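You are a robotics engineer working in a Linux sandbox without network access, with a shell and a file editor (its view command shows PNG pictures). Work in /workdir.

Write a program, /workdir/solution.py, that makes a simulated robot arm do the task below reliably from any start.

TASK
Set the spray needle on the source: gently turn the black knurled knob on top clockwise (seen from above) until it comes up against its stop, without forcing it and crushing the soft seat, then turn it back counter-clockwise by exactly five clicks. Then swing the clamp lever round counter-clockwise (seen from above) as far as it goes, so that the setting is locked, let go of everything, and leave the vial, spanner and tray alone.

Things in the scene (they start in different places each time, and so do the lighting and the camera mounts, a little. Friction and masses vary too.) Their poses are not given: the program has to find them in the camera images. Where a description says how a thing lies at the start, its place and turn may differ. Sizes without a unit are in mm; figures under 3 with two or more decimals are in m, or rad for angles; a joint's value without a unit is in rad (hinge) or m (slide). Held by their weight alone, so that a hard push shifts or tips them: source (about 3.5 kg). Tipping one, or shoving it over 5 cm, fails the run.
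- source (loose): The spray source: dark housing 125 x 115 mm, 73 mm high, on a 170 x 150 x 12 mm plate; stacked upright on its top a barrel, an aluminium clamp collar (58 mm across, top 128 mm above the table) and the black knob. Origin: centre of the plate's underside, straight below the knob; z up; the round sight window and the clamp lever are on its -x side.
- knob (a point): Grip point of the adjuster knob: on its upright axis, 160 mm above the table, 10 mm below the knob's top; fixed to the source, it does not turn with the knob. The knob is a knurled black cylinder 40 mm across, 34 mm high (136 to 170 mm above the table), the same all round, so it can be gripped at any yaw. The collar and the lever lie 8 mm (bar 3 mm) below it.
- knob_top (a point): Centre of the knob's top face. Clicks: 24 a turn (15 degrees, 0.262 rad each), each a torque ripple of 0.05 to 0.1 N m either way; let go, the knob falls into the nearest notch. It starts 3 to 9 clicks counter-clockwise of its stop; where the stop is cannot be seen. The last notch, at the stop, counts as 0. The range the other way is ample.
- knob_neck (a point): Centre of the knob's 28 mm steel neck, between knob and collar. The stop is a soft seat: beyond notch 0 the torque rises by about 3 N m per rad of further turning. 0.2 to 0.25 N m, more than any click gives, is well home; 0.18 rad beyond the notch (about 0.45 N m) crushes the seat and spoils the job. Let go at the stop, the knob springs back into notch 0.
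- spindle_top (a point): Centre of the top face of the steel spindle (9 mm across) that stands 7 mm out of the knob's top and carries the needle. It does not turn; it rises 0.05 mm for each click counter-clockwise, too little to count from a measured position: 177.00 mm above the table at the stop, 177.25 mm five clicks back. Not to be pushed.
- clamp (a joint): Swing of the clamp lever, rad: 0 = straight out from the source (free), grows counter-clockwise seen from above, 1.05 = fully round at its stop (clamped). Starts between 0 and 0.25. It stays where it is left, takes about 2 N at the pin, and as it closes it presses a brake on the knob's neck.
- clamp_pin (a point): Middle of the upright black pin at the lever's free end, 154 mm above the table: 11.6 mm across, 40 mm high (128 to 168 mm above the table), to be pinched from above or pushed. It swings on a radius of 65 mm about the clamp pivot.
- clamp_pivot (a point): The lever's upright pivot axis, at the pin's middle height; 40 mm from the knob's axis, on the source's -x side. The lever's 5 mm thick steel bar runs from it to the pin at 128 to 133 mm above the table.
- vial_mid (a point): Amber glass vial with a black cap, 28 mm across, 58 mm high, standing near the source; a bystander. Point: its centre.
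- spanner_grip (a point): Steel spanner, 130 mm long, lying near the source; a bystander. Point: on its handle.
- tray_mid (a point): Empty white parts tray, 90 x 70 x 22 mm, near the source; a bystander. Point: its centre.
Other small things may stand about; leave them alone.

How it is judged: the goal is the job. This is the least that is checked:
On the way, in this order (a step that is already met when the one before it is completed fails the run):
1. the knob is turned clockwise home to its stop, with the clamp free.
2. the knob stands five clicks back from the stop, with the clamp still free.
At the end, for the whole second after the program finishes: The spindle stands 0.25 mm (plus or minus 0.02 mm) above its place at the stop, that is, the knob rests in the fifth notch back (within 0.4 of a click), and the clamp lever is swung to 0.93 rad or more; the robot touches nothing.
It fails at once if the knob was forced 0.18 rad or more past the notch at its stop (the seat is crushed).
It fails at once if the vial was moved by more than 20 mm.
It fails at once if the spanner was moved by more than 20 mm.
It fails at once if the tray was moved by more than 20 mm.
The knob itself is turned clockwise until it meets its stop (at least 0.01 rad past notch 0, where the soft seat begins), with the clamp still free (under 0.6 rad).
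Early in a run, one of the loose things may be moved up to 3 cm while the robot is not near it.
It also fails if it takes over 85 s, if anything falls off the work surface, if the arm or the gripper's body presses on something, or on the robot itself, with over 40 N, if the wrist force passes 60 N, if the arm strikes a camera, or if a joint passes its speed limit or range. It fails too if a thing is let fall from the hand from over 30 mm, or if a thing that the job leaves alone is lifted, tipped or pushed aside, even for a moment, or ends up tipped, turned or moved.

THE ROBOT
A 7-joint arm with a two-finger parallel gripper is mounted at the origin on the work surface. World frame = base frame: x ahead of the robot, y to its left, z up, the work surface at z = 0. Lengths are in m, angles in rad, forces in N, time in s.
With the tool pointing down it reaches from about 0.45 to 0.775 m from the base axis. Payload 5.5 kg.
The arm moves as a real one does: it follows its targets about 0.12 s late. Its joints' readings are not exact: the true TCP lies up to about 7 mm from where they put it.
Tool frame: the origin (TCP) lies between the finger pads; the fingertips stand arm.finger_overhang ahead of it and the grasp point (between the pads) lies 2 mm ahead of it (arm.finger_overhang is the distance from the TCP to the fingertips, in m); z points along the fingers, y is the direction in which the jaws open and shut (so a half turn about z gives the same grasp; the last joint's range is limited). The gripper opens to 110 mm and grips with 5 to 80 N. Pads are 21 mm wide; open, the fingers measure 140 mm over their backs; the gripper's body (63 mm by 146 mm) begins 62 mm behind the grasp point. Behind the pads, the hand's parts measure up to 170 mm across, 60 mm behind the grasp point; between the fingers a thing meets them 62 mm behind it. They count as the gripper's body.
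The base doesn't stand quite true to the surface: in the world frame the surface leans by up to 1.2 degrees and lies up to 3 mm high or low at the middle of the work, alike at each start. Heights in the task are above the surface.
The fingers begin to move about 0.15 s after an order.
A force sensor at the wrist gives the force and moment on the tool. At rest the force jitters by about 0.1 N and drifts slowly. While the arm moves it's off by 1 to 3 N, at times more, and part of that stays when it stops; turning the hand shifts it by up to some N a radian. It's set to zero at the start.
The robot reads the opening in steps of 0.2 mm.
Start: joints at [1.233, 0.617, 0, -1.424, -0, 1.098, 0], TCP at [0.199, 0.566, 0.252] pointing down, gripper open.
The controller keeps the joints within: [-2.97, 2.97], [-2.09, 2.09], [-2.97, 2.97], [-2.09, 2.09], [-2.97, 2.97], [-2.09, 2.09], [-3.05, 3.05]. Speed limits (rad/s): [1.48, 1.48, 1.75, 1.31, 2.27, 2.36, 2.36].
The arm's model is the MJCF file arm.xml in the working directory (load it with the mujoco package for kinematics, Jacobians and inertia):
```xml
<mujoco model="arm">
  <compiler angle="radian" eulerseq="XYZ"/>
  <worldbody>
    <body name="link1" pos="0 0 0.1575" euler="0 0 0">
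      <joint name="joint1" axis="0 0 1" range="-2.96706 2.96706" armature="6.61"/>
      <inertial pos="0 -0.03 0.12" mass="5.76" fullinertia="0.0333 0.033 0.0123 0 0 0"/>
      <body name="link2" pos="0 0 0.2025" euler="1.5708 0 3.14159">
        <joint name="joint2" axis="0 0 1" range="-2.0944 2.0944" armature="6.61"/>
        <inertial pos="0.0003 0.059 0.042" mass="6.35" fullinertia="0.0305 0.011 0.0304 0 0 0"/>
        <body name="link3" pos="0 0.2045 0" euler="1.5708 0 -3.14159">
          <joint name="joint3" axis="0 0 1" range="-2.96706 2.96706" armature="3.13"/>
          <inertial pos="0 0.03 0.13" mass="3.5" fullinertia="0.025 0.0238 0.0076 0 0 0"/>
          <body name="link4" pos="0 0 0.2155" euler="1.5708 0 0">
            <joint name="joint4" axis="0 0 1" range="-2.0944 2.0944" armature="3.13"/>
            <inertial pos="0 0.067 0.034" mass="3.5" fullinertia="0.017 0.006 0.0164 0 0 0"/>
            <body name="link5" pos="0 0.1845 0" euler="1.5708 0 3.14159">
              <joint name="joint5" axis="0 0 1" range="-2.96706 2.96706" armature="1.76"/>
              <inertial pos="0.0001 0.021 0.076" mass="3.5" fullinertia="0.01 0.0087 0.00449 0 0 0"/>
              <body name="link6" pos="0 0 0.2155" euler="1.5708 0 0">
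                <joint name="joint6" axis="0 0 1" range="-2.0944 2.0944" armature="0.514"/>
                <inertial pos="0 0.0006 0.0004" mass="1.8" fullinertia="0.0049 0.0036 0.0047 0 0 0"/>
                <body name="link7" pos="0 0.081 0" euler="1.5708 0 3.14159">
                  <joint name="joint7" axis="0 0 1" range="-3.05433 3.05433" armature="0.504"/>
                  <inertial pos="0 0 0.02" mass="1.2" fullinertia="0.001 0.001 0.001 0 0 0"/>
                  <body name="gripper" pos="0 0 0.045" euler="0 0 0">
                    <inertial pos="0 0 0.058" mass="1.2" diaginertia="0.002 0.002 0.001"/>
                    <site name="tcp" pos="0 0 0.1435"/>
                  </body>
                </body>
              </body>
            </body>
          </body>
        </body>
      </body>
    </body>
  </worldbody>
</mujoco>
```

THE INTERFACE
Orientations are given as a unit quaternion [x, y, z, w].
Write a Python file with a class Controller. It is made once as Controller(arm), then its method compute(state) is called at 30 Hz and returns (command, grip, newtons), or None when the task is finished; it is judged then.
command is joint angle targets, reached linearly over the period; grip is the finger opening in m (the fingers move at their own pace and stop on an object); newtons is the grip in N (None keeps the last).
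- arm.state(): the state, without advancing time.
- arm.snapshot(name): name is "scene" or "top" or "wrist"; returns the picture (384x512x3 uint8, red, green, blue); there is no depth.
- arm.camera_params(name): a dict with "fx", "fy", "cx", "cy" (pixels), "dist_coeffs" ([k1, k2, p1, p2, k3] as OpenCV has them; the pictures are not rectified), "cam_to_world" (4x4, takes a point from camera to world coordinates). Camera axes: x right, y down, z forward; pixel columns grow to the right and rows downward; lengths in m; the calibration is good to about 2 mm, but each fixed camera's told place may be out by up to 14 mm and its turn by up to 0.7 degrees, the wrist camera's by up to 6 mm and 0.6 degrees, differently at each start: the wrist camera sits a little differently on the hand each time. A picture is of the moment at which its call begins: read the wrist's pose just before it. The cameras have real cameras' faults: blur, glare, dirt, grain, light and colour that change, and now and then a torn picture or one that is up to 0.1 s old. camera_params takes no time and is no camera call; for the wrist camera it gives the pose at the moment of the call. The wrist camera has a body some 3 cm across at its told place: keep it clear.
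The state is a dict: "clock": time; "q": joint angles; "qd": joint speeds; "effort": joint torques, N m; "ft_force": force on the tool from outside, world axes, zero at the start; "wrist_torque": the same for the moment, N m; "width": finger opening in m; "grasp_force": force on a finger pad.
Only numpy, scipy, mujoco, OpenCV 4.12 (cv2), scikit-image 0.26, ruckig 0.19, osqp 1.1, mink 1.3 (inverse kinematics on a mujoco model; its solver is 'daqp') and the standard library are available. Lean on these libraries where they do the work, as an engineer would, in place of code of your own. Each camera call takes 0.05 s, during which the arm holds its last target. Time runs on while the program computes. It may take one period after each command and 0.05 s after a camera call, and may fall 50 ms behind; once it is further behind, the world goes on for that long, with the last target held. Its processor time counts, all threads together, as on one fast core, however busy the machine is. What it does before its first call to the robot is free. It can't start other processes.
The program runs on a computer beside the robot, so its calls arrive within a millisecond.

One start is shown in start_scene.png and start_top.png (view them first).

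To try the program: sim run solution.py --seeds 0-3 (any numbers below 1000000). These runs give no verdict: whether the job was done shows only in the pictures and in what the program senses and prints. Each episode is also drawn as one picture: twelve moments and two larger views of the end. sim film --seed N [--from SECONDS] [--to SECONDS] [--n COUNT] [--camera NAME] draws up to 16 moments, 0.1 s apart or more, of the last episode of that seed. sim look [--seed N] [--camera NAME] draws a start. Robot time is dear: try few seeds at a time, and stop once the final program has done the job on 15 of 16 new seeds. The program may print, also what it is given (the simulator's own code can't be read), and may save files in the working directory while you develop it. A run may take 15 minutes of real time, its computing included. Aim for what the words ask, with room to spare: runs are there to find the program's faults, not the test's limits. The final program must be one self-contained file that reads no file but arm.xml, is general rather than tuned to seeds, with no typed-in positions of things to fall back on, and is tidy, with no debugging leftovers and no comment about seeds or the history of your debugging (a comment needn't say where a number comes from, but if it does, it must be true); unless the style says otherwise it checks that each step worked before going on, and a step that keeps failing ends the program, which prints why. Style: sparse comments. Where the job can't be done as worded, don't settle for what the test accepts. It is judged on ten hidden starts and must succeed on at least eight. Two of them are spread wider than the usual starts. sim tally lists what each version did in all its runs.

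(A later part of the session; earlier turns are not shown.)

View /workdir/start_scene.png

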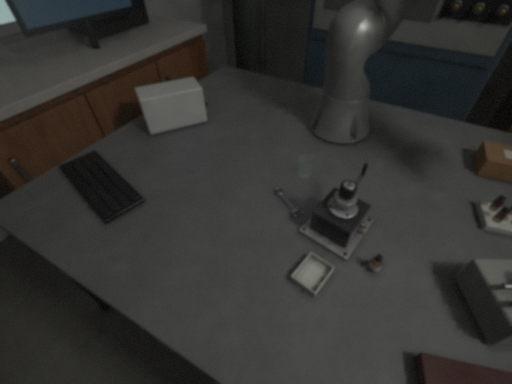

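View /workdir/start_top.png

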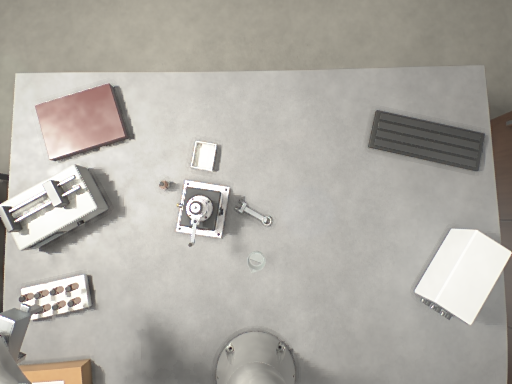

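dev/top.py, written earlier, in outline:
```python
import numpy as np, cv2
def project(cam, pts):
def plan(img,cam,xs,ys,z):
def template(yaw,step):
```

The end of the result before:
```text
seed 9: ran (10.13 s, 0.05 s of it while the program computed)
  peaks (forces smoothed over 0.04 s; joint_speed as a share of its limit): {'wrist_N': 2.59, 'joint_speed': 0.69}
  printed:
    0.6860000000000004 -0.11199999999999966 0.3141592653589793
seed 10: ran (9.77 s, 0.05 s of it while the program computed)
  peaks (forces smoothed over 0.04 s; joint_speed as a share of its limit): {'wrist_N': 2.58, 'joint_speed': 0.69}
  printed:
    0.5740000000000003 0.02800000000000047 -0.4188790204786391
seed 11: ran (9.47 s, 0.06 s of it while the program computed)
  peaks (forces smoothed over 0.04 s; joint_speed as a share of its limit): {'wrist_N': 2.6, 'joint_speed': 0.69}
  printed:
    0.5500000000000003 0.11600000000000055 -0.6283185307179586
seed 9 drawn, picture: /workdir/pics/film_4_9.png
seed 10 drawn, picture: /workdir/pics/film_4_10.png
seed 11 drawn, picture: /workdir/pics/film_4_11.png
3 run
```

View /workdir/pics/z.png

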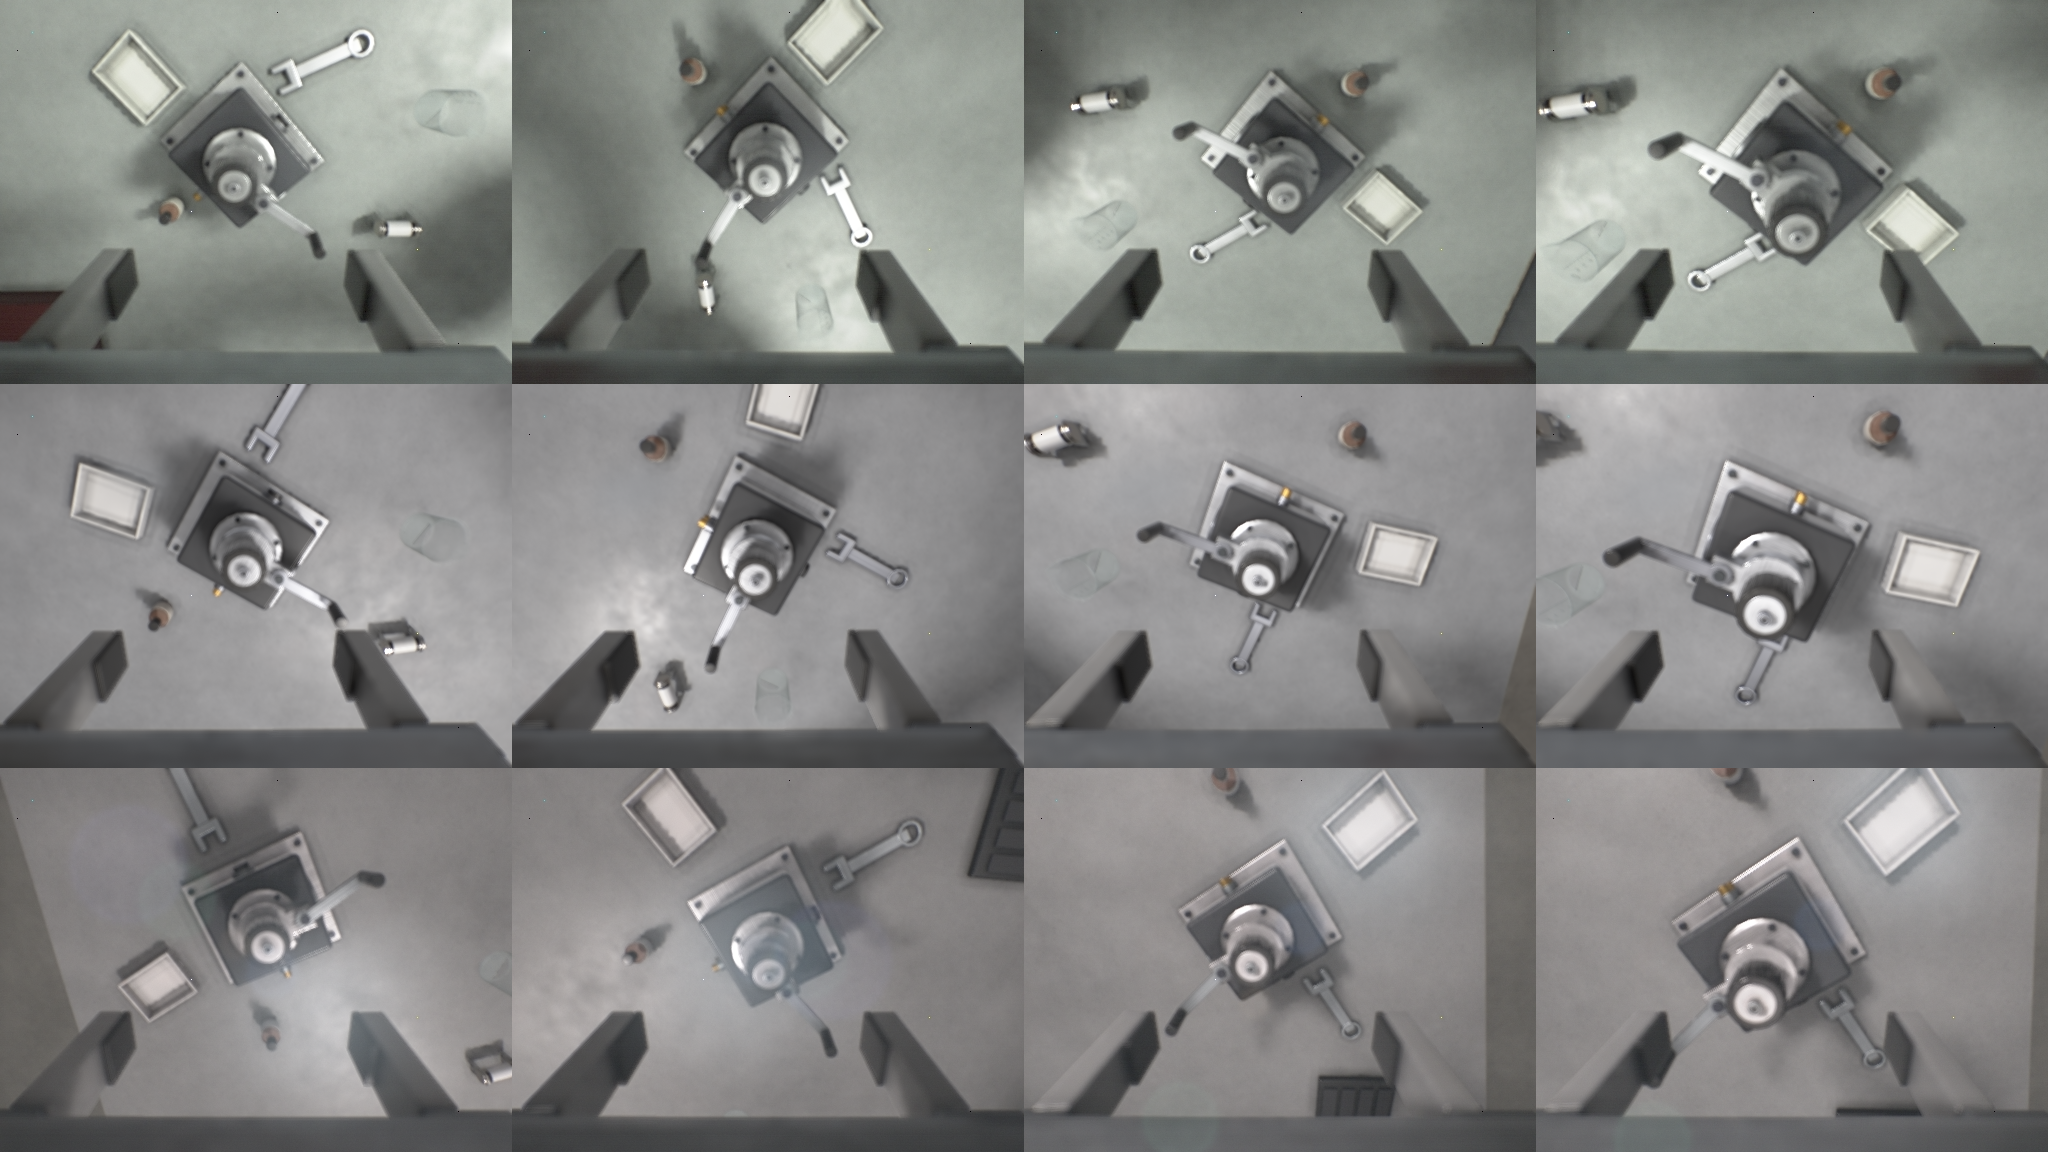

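```bash
cd /workdir; python -c "
import pickle,glob,cv2,numpy as np,sys
sys.path.insert(0,'dev')
from top import *
R=[]
for f in sorted(glob.glob('data/p1*'))[:2]:
  g,V,L=pickle.load(open(f,'rb'))
  row=[]
  for z in (.012,.085,.170):
    xs=g[0]+np.arange(-.125,.125,.0004);ys=g[1]+np.arange(-.125,.125,.0004)
    row.append(plan(V[4][2],V[4][1],xs,ys,z))
  R.append(np.hstack(row))
cv2.imwrite('pics/z.png',np.vstack(R)[...,::-1])
np.set_printoptions(precision=3,suppress=True,linewidth=150)
for st,q in L[::8]: print(round(st['clock'],2),q[6].round(2),st['ft_force'],st['wrist_torque'],(st['q']-q)*1000)
"
```

View /workdir/pics/z.png

```text
0.0 0.0 [0. 0. 0.] [ 0.004 -0.004  0.003] [ 0.042  0.004  0.     0.001  0.    -0.003 -0.053]
0.37 0.03 [-1.767  0.007  0.065] [0.026 0.072 0.007] [ 19.319   1.701   0.133   0.564  -0.     -1.168 -24.292]
0.63 0.17 [-1.624  1.054 -0.265] [0.061 0.112 0.009] [ 68.258   5.992   0.302   2.013   0.009  -4.084 -85.848]
0.9 0.44 [-0.871  3.097 -0.532] [0.091 0.059 0.01 ] [ 116.067   10.164    0.272    3.371    0.065   -7.062 -146.489]
1.17 0.77 [1.244 0.025 2.086] [ 0.075 -0.04   0.006] [ 140.688   12.353    0.083    4.128    0.044   -8.543 -177.956]
1.43 1.1 [ 1.276 -1.035  0.721] [-0.008 -0.077  0.015] [ 132.596   11.643   -0.056    3.924   -0.023   -8.099 -168.018]
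1.7 1.35 [ 2.936 -1.489  1.562] [-0.09  -0.032  0.023] [  94.751    8.333   -0.263    2.816   -0.056   -5.775 -120.488]
1.97 1.48 [ 1.387 -0.281  0.165] [-0.114  0.021  0.028] [ 42.761   3.745  -0.312   1.282  -0.032  -2.593 -54.83 ]
2.23 1.5 [ 1.918 -0.994 -0.044] [-0.054  0.04   0.039] [ 4.946  0.406 -0.179  0.181 -0.053 -0.301 -6.649]
2.5 1.5 [1.878 0.185 0.032] [0.016 0.039 0.037] [ 0.109  0.018  0.003  0.002 -0.016 -0.037 -0.09 ]
2.77 1.5 [1.783 0.15  0.014] [0.011 0.039 0.038] [-0.    -0.028 -0.059 -0.031  0.026 -0.005  0.128]
3.08 1.44 [ 1.907  0.136 -0.251] [0.007 0.038 0.036] [ 0.003 -0.015  0.003 -0.008  0.003 -0.01  44.369]
3.35 1.2 [ 1.655  0.24  -0.758] [0.014 0.042 0.03 ] [  0.007   0.04   -0.011  -0.059  -0.01   -0.027 143.75 ]
3.62 0.8 [ 1.907  0.522 -0.063] [0.004 0.037 0.022] [  0.001   0.018  -0.025  -0.007   0.053  -0.012 214.669]
3.88 0.39 [1.062 0.53  0.458] [0.003 0.036 0.011] [  0.022   0.036   0.008  -0.01    0.025  -0.023 210.885]
4.15 0.1 [ 0.917  1.349 -0.003] [-0.005  0.026  0.011] [  0.004  -0.008  -0.008  -0.004  -0.019  -0.003 134.453]
4.42 0.0 [ 0.796  0.596 -0.046] [-0.     0.02   0.005] [ 0.048  0.02  -0.013 -0.033 -0.024  0.016 36.108]
4.68 0.0 [ 0.487  0.711 -0.181] [-0.003  0.02   0.001] [ 0.003 -0.011 -0.003 -0.01   0.021  0.012  1.091]
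4.95 0.0 [ 0.627  0.74  -0.035] [0.005 0.02  0.   ] [-0.     0.002 -0.024  0.016  0.003 -0.019  0.035]
5.27 -0.02 [ 0.51   0.675 -0.211] [-0.003  0.014 -0.006] [ 0.009  0.007 -0.018  0.026  0.004 -0.001 17.014]
5.53 -0.19 [ 0.674  0.889 -0.307] [ 0.01   0.024 -0.006] [ -0.019   0.014  -0.029   0.006  -0.002  -0.001 105.762]
5.8 -0.54 [ 0.238  0.496 -0.528] [ 0.002  0.008 -0.011] [  0.002  -0.024   0.02    0.01   -0.015  -0.001 195.407]
6.07 -0.96 [-0.494  0.624  0.481] [ 0.005 -0.003 -0.002] [  0.01    0.021  -0.007  -0.006   0.032  -0.004 221.976]
6.33 -1.31 [ 0.247  0.533 -0.872] [ 0.016 -0.004  0.004] [  0.031  -0.011   0.014  -0.006  -0.      0.001 169.449]
6.6 -1.48 [-0.352 -0.085  0.236] [0.021 0.001 0.016] [ 0.007  0.022  0.023 -0.026 -0.021  0.034 70.317]
6.87 -1.5 [-0.219 -0.236  0.006] [ 0.027 -0.001  0.013] [ 0.004 -0.004 -0.023  0.    -0.002  0.015  4.832]
7.13 -1.5 [-0.102 -0.137 -0.057] [0.022 0.003 0.002] [-0.02  -0.005 -0.019  0.019 -0.005  0.013  0.083]
7.45 -1.5 [-0.137 -0.172  0.319] [0.024 0.008 0.006] [ 0.043 -3.689  0.011  3.508 -0.015  7.189  0.019]
7.72 -1.5 [ 0.062 -0.952  1.516] [ 0.03  -0.004  0.011] [  0.005 -33.274   0.001  31.635   0.009  64.197  -0.016]
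7.98 -1.5 [-0.21  -0.958 -1.235] [0.023 0.02  0.013] [-0.012 -2.438 -0.021  2.486  0.029  5.625 -0.006]
8.25 -1.5 [-0.182 -0.373  0.159] [0.022 0.011 0.014] [ 0.007  0.001 -0.018  0.038 -0.002  0.068 -0.003]
```

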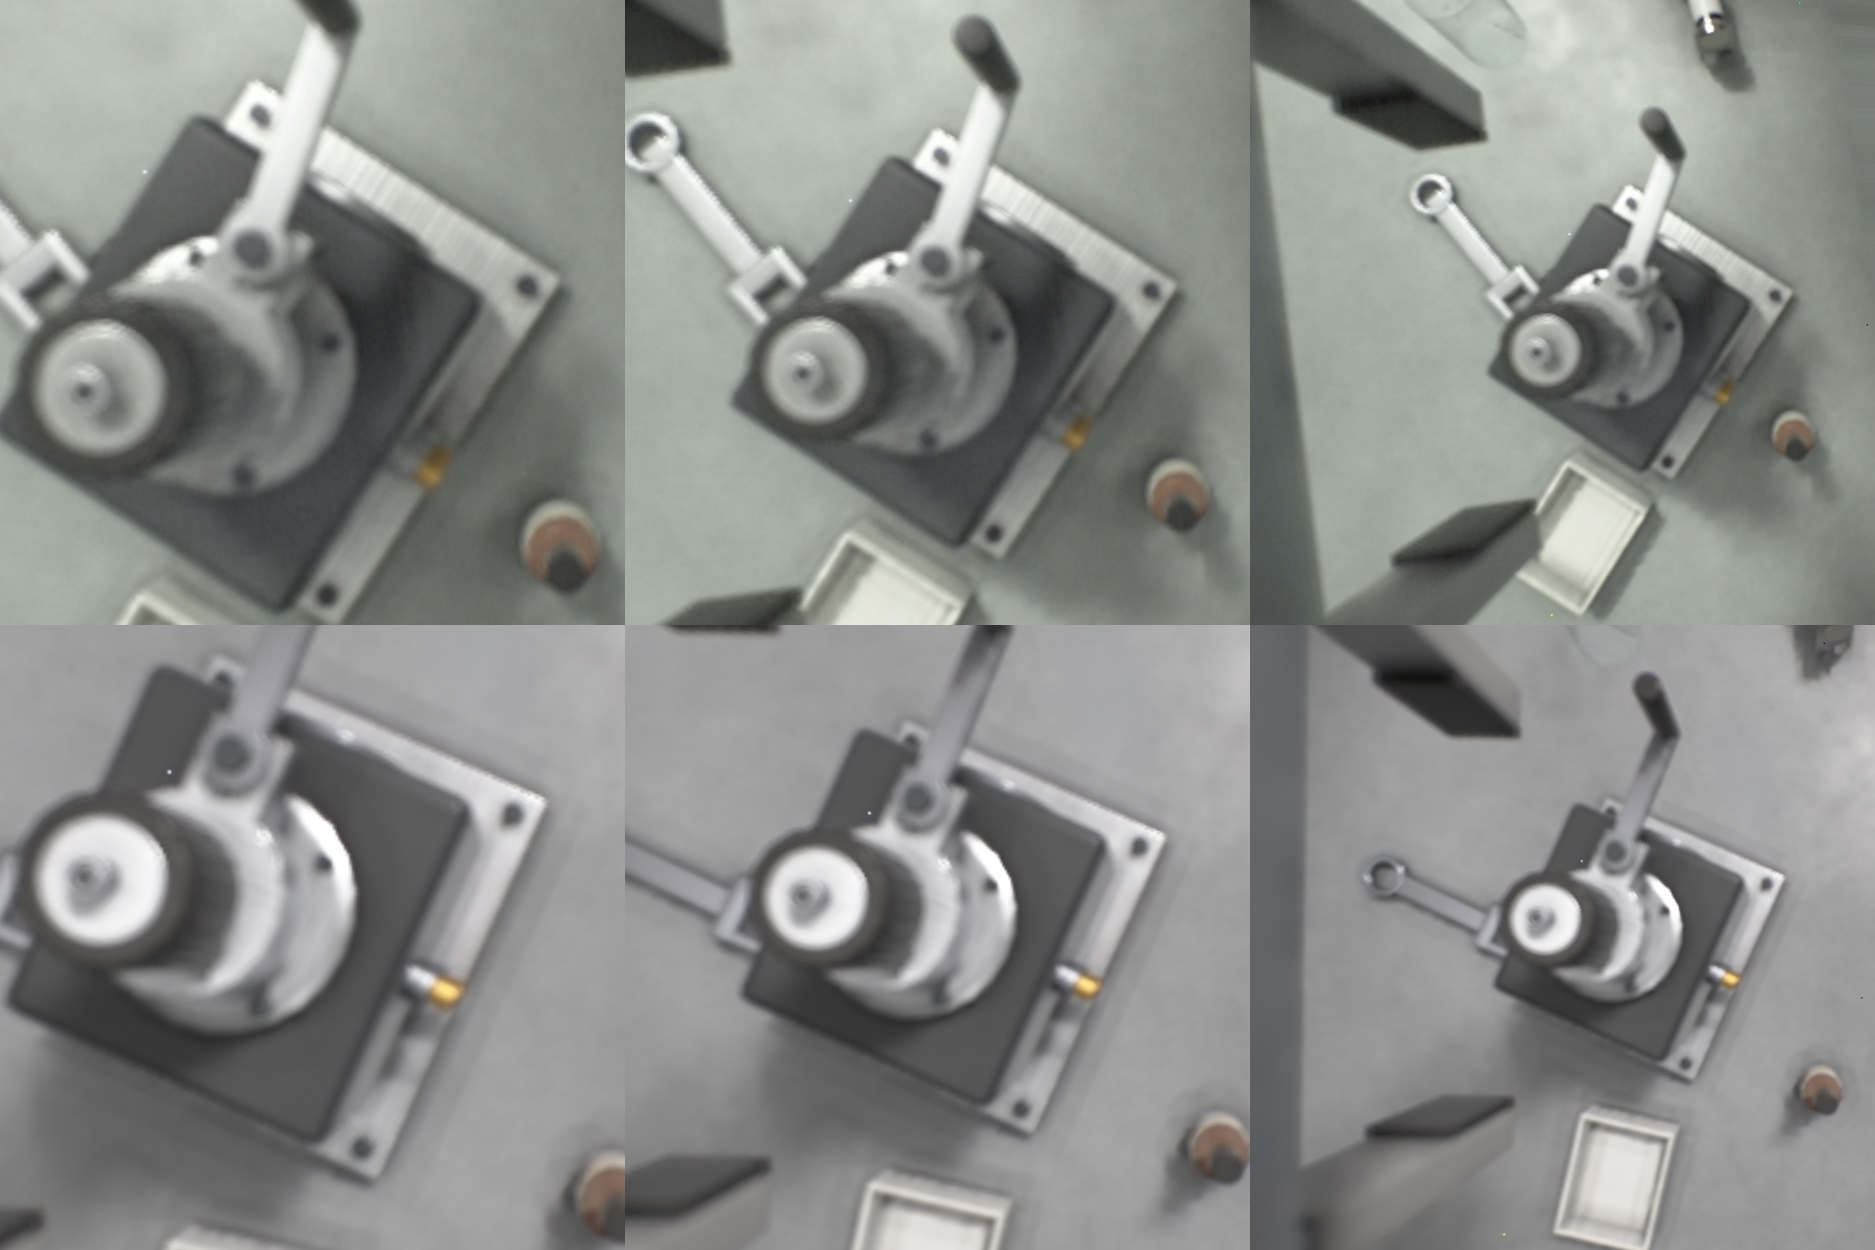

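```bash
cd /workdir; cat > dev/vision.py <<'E'
"""Home the spray source's knob, back it off five clicks and lock the clamp lever."""
from collections import namedtuple
from dataclasses import dataclass, field

import cv2
import mujoco
import numpy as np
from scipy.ndimage import gaussian_filter1d, map_coordinates
from scipy.optimize import least_squares
from scipy.spatial.transform import Rotation

# The source, in its own frame.
PLATE_HALF, PLATE_TOP = (0.085, 0.075), 0.012
HOUSING_HALF, HOUSING_TOP = (0.0625, 0.0575), 0.085
FLANGE_RADIUS, FLANGE_TOP = 0.042, 0.091
COLLAR_RADIUS, COLLAR_TOP = 0.029, 0.128
KNOB_RADIUS, KNOB_BOTTOM, KNOB_TOP = 0.020, 0.136, 0.170
CAP_RADIUS = 0.014
PIVOT = np.array([-0.040, 0.0])
LEVER_LENGTH, BAR_HALF_WIDTH, BAR_TOP = 0.065, 0.006, 0.133
PIN_RADIUS, PIN_TOP = 0.0058, 0.168
LEVER_FREE, LEVER_STOP = 0.25, 1.05
CLICK = 2 * np.pi / 24

View = namedtuple("View", "image camera tcp tool")


def unit(angle):
    return np.stack([np.cos(angle), np.sin(angle)], -1)


def lift(xy, z):
    return np.concatenate([xy, np.broadcast_to(z, xy.shape[:-1])[..., None]], -1)


def pin_xy(swing):
    return PIVOT - LEVER_LENGTH * unit(swing)


@dataclass
class Source:
    """Pose of the source, swing of its lever, and the wrist camera's mounting error."""
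    origin: np.ndarray
    yaw: float
    swing: float
    lean: np.ndarray = field(default_factory=lambda: np.zeros(2))
    mount: np.ndarray = field(default_factory=lambda: np.zeros(6))

    @classmethod
    def from_vector(cls, v):
        return cls(v[:3], v[3], v[4], v[5:7], v[7:])

    def vector(self):
        return np.r_[self.origin, self.yaw, self.swing, self.lean, self.mount]

    def upright(self):
        return Rotation.from_rotvec([*self.lean, 0.0])

    def rotation(self):
        return self.upright() * Rotation.from_rotvec([0.0, 0.0, self.yaw])

    def to_world(self, points):
        return self.origin + np.asarray(points) @ self.rotation().as_matrix().T

    def to_local(self, points):
        return (points - self.origin) @ self.rotation().as_matrix()


def project(camera, points, mount=np.zeros(6)):
    pose = camera["cam_to_world"]
    p = (points - pose[:3, 3]) @ pose[:3, :3] - mount[:3]
    p = p @ Rotation.from_rotvec(mount[3:]).as_matrix()
    x, y = p[..., 0] / p[..., 2], p[..., 1] / p[..., 2]
    k1, k2, p1, p2, k3 = camera["dist_coeffs"]
    r2 = np.minimum(x * x + y * y, 1.0)
    gain = 1 + r2 * (k1 + r2 * (k2 + r2 * k3))
    u = x * gain + 2 * p1 * x * y + p2 * (r2 + 2 * x * x)
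    v = y * gain + p1 * (r2 + 2 * y * y) + 2 * p2 * x * y
    return np.stack([camera["fx"] * u + camera["cx"], camera["fy"] * v + camera["cy"]], -1)


def prisms(swing):
    """The source as (outline, bottom, top, side shade, top shade), lowest first."""
    square = np.array([[1, 1], [-1, 1], [-1, -1], [1, -1]])
    circle = unit(np.linspace(0, 2 * np.pi, 20, endpoint=False))
    pin = pin_xy(swing)
    bar = np.vstack([PIVOT + BAR_HALF_WIDTH * circle, pin + BAR_HALF_WIDTH * circle])
    return [
        (square * PLATE_HALF, 0.0, PLATE_TOP, 110, 175),
        (square * HOUSING_HALF, PLATE_TOP, HOUSING_TOP, 50, 65),
        (FLANGE_RADIUS * circle, HOUSING_TOP, FLANGE_TOP, 120, 175),
        (COLLAR_RADIUS * circle, FLANGE_TOP, COLLAR_TOP, 130, 175),
        (bar, COLLAR_TOP, BAR_TOP, 140, 180),
        (pin + PIN_RADIUS * circle, BAR_TOP, PIN_TOP, 50, 60),
        (KNOB_RADIUS * circle, KNOB_BOTTOM, KNOB_TOP, 60, 70),
        (CAP_RADIUS * circle, KNOB_TOP, KNOB_TOP, 190, 190),
    ]


def draw_template(parts, yaw, eye, cell, half):
    """The source as seen from eye (relative to it), cast on the plane of the housing's top."""
    fine = 2
    size = 2 * half + 1
    canvas = np.full((size * fine, size * fine), 145, np.uint8)
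    turn = np.array([unit(yaw), unit(yaw + np.pi / 2)])

    def cast(xy, z):
        flat = eye[:2] + (xy - eye[:2]) * (eye[2] - HOUSING_TOP) / (eye[2] - z)
        return (((flat[:, ::-1] / cell + half + 0.5) * fine - 0.5) * 16).astype(np.int32)

    for outline, bottom, top, side_shade, top_shade in parts:
        xy = outline @ turn
        lid = cast(xy, top)
        for points, shade in ((np.vstack([cast(xy, bottom), lid]), side_shade), (lid, top_shade)):
            cv2.fillConvexPoly(canvas, cv2.convexHull(points), shade, cv2.LINE_8, 4)
    small = cv2.resize(canvas.astype(np.float32), (size, size), interpolation=cv2.INTER_AREA)
    return band_pass(small, cell)


def band_pass(image, cell):
    return cv2.GaussianBlur(image, (0, 0), 0.7) - cv2.GaussianBlur(image, (0, 0), 0.02 / cell)


def match_source(view, centre, reach, cell, extent, yaws, swing):
    """Best (score, Source) with the knob within reach of centre."""
    half = round(extent / cell)
    offsets = cell * np.arange(-half - round(reach / cell), half + round(reach / cell) + 1)
    grid = np.stack(np.meshgrid(offsets, offsets, indexing="ij"), -1) + centre
    uv = project(view.camera, lift(grid, HOUSING_TOP)).astype(np.float32)
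    plan = cv2.remap(view.image, uv, None, cv2.INTER_LINEAR, borderMode=cv2.BORDER_REPLICATE)
    plan = band_pass(plan, cell)
    eye = view.camera["cam_to_world"][:3, 3] - [*centre, 0.0]
    parts = prisms(swing)
    found = []
    for yaw in yaws:
        template = draw_template(parts, yaw, eye, cell, half)
        scores = cv2.matchTemplate(plan, template, cv2.TM_CCOEFF_NORMED)
        _, score, _, (col, row) = cv2.minMaxLoc(scores)
        found.append((score, Source(lift(grid[row + half, col + half], 0.0), yaw, swing)))
    return max(found, key=lambda item: item[0])


def search_table(view):
    """Likely places of the source in the top picture, best first."""
    yaws = np.radians(np.arange(0, 180, 10))
    found = [match_source(view, np.array([x, y]), 0.08, 0.004, 0.092, yaws, 0.0)
             for x in np.arange(0.45, 0.8, 0.15) for y in np.arange(-0.45, 0.5, 0.15)]
    return sorted(found, key=lambda item: -item[0])
E
cat > dev/t1.py <<'E'
import sys;sys.path.insert(0,'dev')
from vision import *
import pickle,glob,time
cam=pickle.load(open(sorted(glob.glob('data/p0*'))[0],'rb'))['top'][0]
for i in [1]+list(range(3,42)):
    im=cv2.GaussianBlur(cv2.imread(f'pics/look_{i}.png',0).astype(np.float32),(0,0),.6)
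    t=time.process_time(); b=search_table(View(im,cam,0,0))
    o=[c for c in b if np.linalg.norm(c[1].origin-b[0][1].origin)>.05]
    print(i,round(b[0][0],2),b[0][1].origin.round(3),round(np.degrees(b[0][1].yaw)),round(o[0][0],2),o[0][1].origin.round(2),round(time.process_time()-t,2))
for f in sorted(glob.glob('data/p1*')):
  g,V,L=pickle.load(open(f,'rb'))
  for _,c,im,q in V[1:]:
    v=View(cv2.GaussianBlur(cv2.cvtColor(im,cv2.COLOR_RGB2GRAY).astype(np.float32),(0,0),.8),c,0,0)
    t=time.process_time()
    r=[match_source(v,np.array(g[:2]),.05,.002,.125,np.radians(np.arange(-45,45,5))+g[2]+k*np.pi/2,.12) for k in range(4)]
    print([round(a[0],2) for a in r],r[0][1].origin,np.degrees(r[0][1].yaw),time.process_time()-t)
E
python dev/t1.py
```

```text
1 0.59 [0.532 0.186 0.   ] 30 0.49 [ 0.74 -0.45  0.  ] 0.3
3 0.57 [0.668 0.004 0.   ] 150 0.45 [ 0.73 -0.45  0.  ] 0.3
4 0.71 [ 0.522 -0.226  0.   ] 0 0.49 [ 0.74 -0.49  0.  ] 0.3
5 0.65 [0.648 0.032 0.   ] 150 0.5 [ 0.72 -0.47  0.  ] 0.3
6 0.48 [ 0.746 -0.454  0.   ] 70 0.47 [0.52 0.1  0.  ] 0.3
7 0.67 [0.676 0.004 0.   ] 160 0.51 [ 0.73 -0.46  0.  ] 0.3
8 0.51 [ 0.722 -0.486  0.   ] 70 0.48 [0.72 0.02 0.  ] 0.3
9 0.6 [0.628 0.248 0.   ] 20 0.48 [ 0.73 -0.45  0.  ] 0.3
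10 0.65 [ 0.676 -0.122  0.   ] 20 0.47 [ 0.74 -0.45  0.  ] 0.31
11 0.61 [0.608 0.028 0.   ] 150 0.5 [ 0.75 -0.45  0.  ] 0.31
12 0.61 [0.572 0.09  0.   ] 150 0.45 [ 0.73 -0.47  0.  ] 0.3
13 0.67 [0.502 0.178 0.   ] 160 0.51 [ 0.73 -0.45  0.  ] 0.3
14 0.58 [0.628 0.032 0.   ] 160 0.48 [ 0.75 -0.46  0.  ] 0.3
15 0.59 [ 0.588 -0.052  0.   ] 20 0.51 [ 0.75 -0.45  0.  ] 0.31
16 0.61 [0.62 0.02 0.  ] 0 0.38 [ 0.77 -0.01  0.  ] 0.31
17 0.6 [0.53  0.064 0.   ] 170 0.51 [ 0.73 -0.47  0.  ] 0.3
18 0.63 [ 0.544 -0.206  0.   ] 80 0.5 [ 0.74 -0.48  0.  ] 0.31
19 0.58 [ 0.64  -0.044  0.   ] 150 0.52 [ 0.75 -0.48  0.  ] 0.31
20 0.6 [0.676 0.024 0.   ] 150 0.48 [ 0.73 -0.44  0.  ] 0.31
21 0.57 [ 0.596 -0.094  0.   ] 0 0.49 [ 0.75 -0.44  0.  ] 0.31
22 0.59 [0.564 0.028 0.   ] 150 0.48 [ 0.73 -0.44  0.  ] 0.31
23 0.64 [ 0.68  -0.142  0.   ] 10 0.49 [ 0.74 -0.48  0.  ] 0.32
24 0.51 [ 0.68  -0.082  0.   ] 150 0.45 [ 0.74 -0.46  0.  ] 0.32
25 0.65 [ 0.624 -0.086  0.   ] 0 0.47 [ 0.72 -0.48  0.  ] 0.32
26 0.61 [0.632 0.016 0.   ] 10 0.48 [ 0.76 -0.45  0.  ] 0.31
27 0.53 [ 0.69  -0.162  0.   ] 10 0.51 [ 0.73 -0.47  0.  ] 0.31
28 0.51 [ 0.742 -0.474  0.   ] 70 0.49 [ 0.62 -0.04  0.  ] 0.31
29 0.57 [0.544 0.118 0.   ] 150 0.45 [ 0.72 -0.47  0.  ] 0.31
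30 0.55 [0.66  0.082 0.   ] 160 0.49 [ 0.75 -0.49  0.  ] 0.31
31 0.62 [ 0.652 -0.11   0.   ] 10 0.44 [ 0.74 -0.45  0.  ] 0.3
32 0.59 [0.576 0.068 0.   ] 170 0.46 [ 0.71 -0.44  0.  ] 0.31
33 0.58 [ 0.698 -0.064  0.   ] 170 0.5 [ 0.77 -0.46  0.  ] 0.31
34 0.62 [ 0.592 -0.024  0.   ] 160 0.52 [ 0.75 -0.49  0.  ] 0.33
35 0.62 [ 0.652 -0.     0.   ] 10 0.4 [ 0.73 -0.45  0.  ] 0.33
36 0.7 [ 0.552 -0.068  0.   ] 30 0.51 [ 0.74 -0.47  0.  ] 0.31
37 0.59 [0.636 0.08  0.   ] 170 0.49 [ 0.73 -0.44  0.  ] 0.31
38 0.7 [0.552 0.024 0.   ] 10 0.48 [ 0.73 -0.48  0.  ] 0.31
39 0.5 [ 0.686 -0.094  0.   ] 10 0.49 [ 0.75 -0.47  0.  ] 0.31
40 0.47 [ 0.536 -0.008  0.   ] 170 0.47 [ 0.68 -0.05  0.  ] 0.3
41 0.6 [ 0.522 -0.052  0.   ] 150 0.48 [ 0.73 -0.47  0.  ] 0.3
[0.59, 0.49, 0.52, 0.52] [0.558 0.118 0.   ] -31.0 0.1409008200000006
[0.61, 0.53, 0.54, 0.51] [0.556 0.108 0.   ] -31.0 0.14533737000000002
[0.6, 0.45, 0.52, 0.43] [0.568 0.106 0.   ] -31.0 0.13675356999999977
[0.53, 0.39, 0.49, 0.38] [0.568 0.106 0.   ] -31.0 0.131396650000001
[0.61, 0.51, 0.52, 0.54] [0.574 0.028 0.   ] -29.000000000000004 0.12823501999999998
[0.67, 0.58, 0.64, 0.56] [0.564 0.028 0.   ] -24.000000000000004 0.129783269999999
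[0.69, 0.64, 0.63, 0.6] [0.564 0.018 0.   ] -29.000000000000004 0.12886650999999993
[0.68, 0.63, 0.62, 0.59] [0.564 0.018 0.   ] -29.000000000000004 0.1269903199999991
[0.55, 0.47, 0.48, 0.49] [ 0.662 -0.116  0.   ] 23.0 0.12943180000000076
[0.57, 0.46, 0.55, 0.47] [ 0.666 -0.12   0.   ] 18.0 0.13132275999999976
[0.64, 0.57, 0.6, 0.55] [ 0.668 -0.12   0.   ] 23.0 0.131715680000001
[0.57, 0.57, 0.56, 0.54] [ 0.668 -0.12   0.   ] 18.0 0.1305624899999991
```

```bash
cd /workdir; python - <<'E'
s=open('dev/vision.py').read()
s=s.replace('''        scores = cv2.matchTemplate(plan, template, cv2.TM_CCOEFF_NORMED)
''','''        scores = (cv2.matchTemplate(plan, template, cv2.TM_CCOEFF_NORMED)
                  + cv2.matchTemplate(plan[core, core], template[core, core], cv2.TM_CCOEFF_NORMED)) / 2
''').replace('''    parts = prisms(swing)
    found = []''','''    parts = prisms(swing)
    core = slice(half // 2, -(half // 2))
    found = []''')
s=s[:s.index('def search_table')]+'''def search_table(view):
    """Likely places of the source in the top picture, best first."""
    yaws = np.radians(np.arange(0, 180, 10))
    found = [match_source(view, np.array([x, y]), 0.08, 0.004, 0.092, yaws, 0.0)
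             for x in np.arange(0.45, 0.8, 0.15) for y in np.arange(-0.45, 0.5, 0.15)]
    places = []
    for _, source in sorted(found, key=lambda item: -item[0]):
        if (0.38 < np.linalg.norm(source.origin) < 0.83
                and all(np.linalg.norm(source.origin - p.origin) > 0.06 for p in places)):
            places.append(source)
    return places


def ring(centre, radius, z, count):
    normals = unit(np.linspace(0, 2 * np.pi, count, endpoint=False))
    return lift(centre + radius * normals, z), lift(normals, 0.0)


def body_edges(eye, swing):
    """Points on the edges that eye sees, and for each the direction of its brighter side."""
    cap, cap_out = ring(0.0, CAP_RADIUS, KNOB_TOP, 48)
    flange, flange_out = ring(0.0, FLANGE_RADIUS, FLANGE_TOP, 48)
    flange[flange_out @ eye > FLANGE_RADIUS, 2] = HOUSING_TOP
    points, bright = [flange], [-flange_out]
    for side in range(4):
        out, along = unit(side * np.pi / 2), unit((side + 1) * np.pi / 2)
        depth, length = HOUSING_HALF[side % 2], HOUSING_HALF[1 - side % 2]
        z = PLATE_TOP if eye[:2] @ out > depth else HOUSING_TOP
        points.append(lift(depth * out + np.outer(np.linspace(-0.85, 0.85, 24), length * along), z))
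        bright.append(np.tile(lift(out, 0.0), (24, 1)))
    points, bright = np.vstack(points), np.vstack(bright)
    seen = np.ones(len(points), bool)
    for z in np.linspace(FLANGE_TOP + 0.005, KNOB_TOP, 10):
        xy = (points + (eye - points) * ((z - points[:, 2:]) / (eye[2] - points[:, 2:])))[:, :2]
        radius = COLLAR_RADIUS if z < BAR_TOP else KNOB_RADIUS
        seen &= np.linalg.norm(xy, axis=1) > radius + 0.003
        if COLLAR_TOP - 0.005 < z < BAR_TOP + 0.005:
            bar = np.linspace(PIVOT, pin_xy(swing), 12)
            seen &= np.linalg.norm(xy[:, None] - bar, axis=2).min(1) > 0.012
    return np.vstack([cap, points[seen]]), np.vstack([-cap_out, bright[seen]])


def pin_edges(eye, swing):
    """Points on the dark pin's outline, and the outward direction at each."""
    pin = pin_xy(swing)
    away = np.arctan2(*(pin - eye[:2])[::-1])
    out = unit(away + np.pi / 2 * np.r_[np.ones(6), -np.ones(6), np.linspace(-0.7, 0.7, 5)])
    heights = np.linspace(BAR_TOP + 0.008, PIN_TOP, 6)
    return lift(pin + PIN_RADIUS * out, np.r_[heights, heights, np.full(5, PIN_TOP)]), lift(out, 0.0)


def edge_profiles(view, source, points, bright, reach):
    """Each edge point's pixel, image normal, and the brightness slope along that normal."""
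    tangents = np.cross(bright, [0.0, 0.0, 1.0])
    uv, along, across = (project(view.camera, source.to_world(points + 0.001 * d), source.mount)
                         for d in (0.0, tangents, bright))
    normals = (along - uv)[:, ::-1] * [1, -1]
    normals *= np.sign(np.sum(normals * (across - uv), axis=1))[:, None]
    normals /= np.linalg.norm(normals, axis=1)[:, None]
    steps = np.arange(-reach - 1, reach + 1.01, 0.25)
    line = uv[:, None] + steps[:, None] * normals[:, None]
    shade = map_coordinates(view.image, [line[..., 1], line[..., 0]], order=1, mode="nearest")
    slope = gaussian_filter1d(shade, 2.0, axis=1, order=1, mode="nearest")[:, 4:-4] * 4
    return uv, normals, steps[4:-4], slope


def fit_source(views, matches, yaw):
    """Fit the source's pose and the camera's mounting to the edges in several wrist views.

    Returns the Source and the share of edge points found where it puts them.
    """
    start = Source(np.mean([m.origin for m in matches], axis=0), yaw, matches[0].swing)
    prior = start.vector()
    spread = np.r_[0.05, 0.05, 0.006, 0.2, 0.1, 0.015, 0.015, [0.003] * 3, [0.006] * 3]

    def solve(guess, targets):
        def residuals(v):
            trial = Source.from_vector(v)
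            errors = [np.sum((project(view.camera, trial.to_world(points), trial.mount) - uv) * normals, axis=1)
                      for view, (points, uv, normals) in zip(views, targets)]
            errors = np.concatenate(errors)
            return np.r_[errors / (1 + errors ** 2) ** 0.25, 2 * (v - prior) / spread]
        return Source.from_vector(least_squares(residuals, guess.vector(), x_scale=spread, max_nfev=8).x)

    centre = np.tile([0.0, 0.0, HOUSING_TOP], (20, 1))
    source = solve(start, [(centre, project(view.camera, match.to_world(centre)), np.tile(np.eye(2), (10, 1)))
                           for view, match in zip(views, matches)])
    for reach in (7, 5, 3, 2):
        targets, hits = [], []
        for view in views:
            eye = source.to_local(view.camera["cam_to_world"][:3, 3])
            points, bright = body_edges(eye, source.swing)
            uv, normals, steps, slope = edge_profiles(view, source, points, bright, reach)
            shift, strength = steps[slope.argmax(1)], slope.max(1)
            good = (abs(shift) < reach) & (strength > 0.2 * np.median(strength))
            targets.append((points[good], (uv + shift[:, None] * normals)[good], normals[good]))
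            hits.append(np.mean(good & (abs(shift) <= 1.0)))
        source = solve(source, targets)
    return source, min(hits)


def find_lever(views, source, lowest, highest):
    """The swing at which the pin's outline shows best, and its contrast relative to the body's edges."""
    def contrast(edges, swing):
        slopes = []
        for view in views:
            eye = source.to_local(view.camera["cam_to_world"][:3, 3])
            slopes.append(edge_profiles(view, source, *edges(eye, swing), 0.5)[3].mean(1))
        slopes = np.concatenate(slopes)
        return np.mean(np.sign(slopes) * np.sqrt(abs(slopes)))

    swings = np.arange(lowest, highest, 0.01)
    scores = [contrast(pin_edges, swing) for swing in swings]
    return swings[np.argmax(scores)], max(scores) / contrast(body_edges, source.swing)
'''
open('dev/vision.py','w').write(s)
E
python dev/t1.py | head -40 | awk '{printf "%s | ", $0} NR%2==0{print ""}'
cat > dev/t2.py <<'E'
import sys;sys.path.insert(0,'dev')
from vision import *
import pickle,glob,time
np.set_printoptions(precision=4,suppress=True,linewidth=170)
R=[]
for f in sorted(glob.glob('data/p1*')):
  g,V,L=pickle.load(open(f,'rb'))
  vs=[View(cv2.GaussianBlur(cv2.cvtColor(im,cv2.COLOR_RGB2GRAY).astype(np.float32),(0,0),.8),c,0,0) for _,c,im,q in V[1:]]
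  ms=[match_source(v,np.array(g[:2]),.05,.002,.092,np.radians(np.arange(-45,45,5))+g[2],.12) for v in vs]
  print([m[0] for m in ms]); ms=[m[1] for m in ms]
  for k in (1,2,3,0):
    t=time.process_time()
    s,h=fit_source(vs,ms,np.median([m.yaw for m in ms])+k*np.pi/2); l=find_lever(vs,s,-.1,.4)
    print(k,s.vector(),round(h,2),np.round(l,2),round(time.process_time()-t,2))
  s.swing=l[0]; row=[]
  for v in vs:
    eye=s.to_local(v.camera['cam_to_world'][:3,3]); im=cv2.cvtColor(cv2.resize(v.image.astype(np.uint8),None,fx=2,fy=2,interpolation=cv2.INTER_CUBIC),cv2.COLOR_GRAY2BGR)
    for e in (body_edges,pin_edges):
      for p in project(v.camera,s.to_world(e(eye,s.swing)[0]),s.mount): cv2.circle(im,tuple(np.round(p*2+.5).astype(int)),1,(0,0,255),-1)
    row.append(im[80:620,220:760])
  R.append(np.hstack(row))
cv2.imwrite('pics/z.png',np.vstack(R))
E
python dev/t2.py
```

View /workdir/pics/z.png

```text
[0.6673745512962341, 0.7135235667228699, 0.6871055960655212, 0.6554391384124756]
1 [ 0.5541  0.1073 -0.0019  1.0121  0.12   -0.0336  0.0451 -0.0013 -0.0041 -0.0019  0.0049 -0.0063 -0.0016] 0.48 [0.36 0.2 ] 0.24
2 [ 0.562   0.1126 -0.0083  2.5704  0.12   -0.0005  0.0006 -0.0016 -0.0077 -0.0049 -0.0022 -0.0026 -0.    ] 0.6 [0.2 0.2] 0.24
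3 [ 0.5565  0.1065 -0.0015  4.1555  0.12   -0.0389  0.0313 -0.0011 -0.0028 -0.0014  0.0097 -0.0068 -0.0019] 0.39 [-0.01  0.08] 0.23
0 [ 0.5618  0.1127 -0.0084 -0.5713  0.12    0.0001  0.0015 -0.0016 -0.0078 -0.0049 -0.0022 -0.0026  0.    ] 0.64 [0.21 0.96] 0.24
[0.6957056522369385, 0.7564639449119568, 0.7676510214805603, 0.7900469899177551]
1 [ 0.5674  0.0179 -0.0016  1.1035  0.12   -0.0348  0.0146  0.003  -0.0019 -0.0011  0.007   0.0038  0.0004] 0.41 [-0.08  0.07] 0.23
2 [ 0.5695  0.0237 -0.0107  2.7226  0.12    0.0027  0.0024  0.0019 -0.0046 -0.0044  0.0081  0.0122  0.0038] 0.48 [0.23 0.13] 0.23
3 [ 0.5677  0.0184 -0.0018  4.2503  0.12   -0.0322  0.0133  0.003  -0.0017 -0.0011  0.0082  0.0038  0.0004] 0.4 [0.1  0.09] 0.24
0 [ 0.5691  0.0237 -0.0105 -0.4213  0.12    0.0024  0.0045  0.0016 -0.0042 -0.0042  0.0095  0.0131  0.0043] 0.53 [0.02 0.81] 0.24
[0.6505306959152222, 0.6722867488861084, 0.7089225053787231, 0.6936241388320923]
1 [ 0.6716 -0.1195  0.0001  1.8955  0.12   -0.0095 -0.0222 -0.001   0.0018  0.0006  0.0099 -0.0069 -0.0021] 0.42 [0.32 0.07] 0.22
2 [ 0.6667 -0.1168 -0.009   3.4698  0.12    0.0093 -0.0003 -0.0003 -0.0044 -0.0039 -0.0045 -0.008  -0.0024] 0.46 [0.18 0.11] 0.23
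3 [ 0.6662 -0.1119 -0.0013  4.9557  0.12    0.0348  0.0064 -0.002  -0.0019 -0.001  -0.0043 -0.0027 -0.0002] 0.45 [0.34 0.04] 0.22
0 [ 0.6666 -0.1168 -0.0092  0.3288  0.12    0.0094  0.0005 -0.0001 -0.0044 -0.0039 -0.0042 -0.0086 -0.0027] 0.47 [0.22 0.66] 0.23
Traceback (most recent call last):
  File "/workdir/dev/t1.py", line 8, in <module>
    o=[c for c in b if np.linalg.norm(c[1].origin-b[0][1].origin)>.05]
                                      ~^^^
TypeError: 'Source' object is not subscriptable
```

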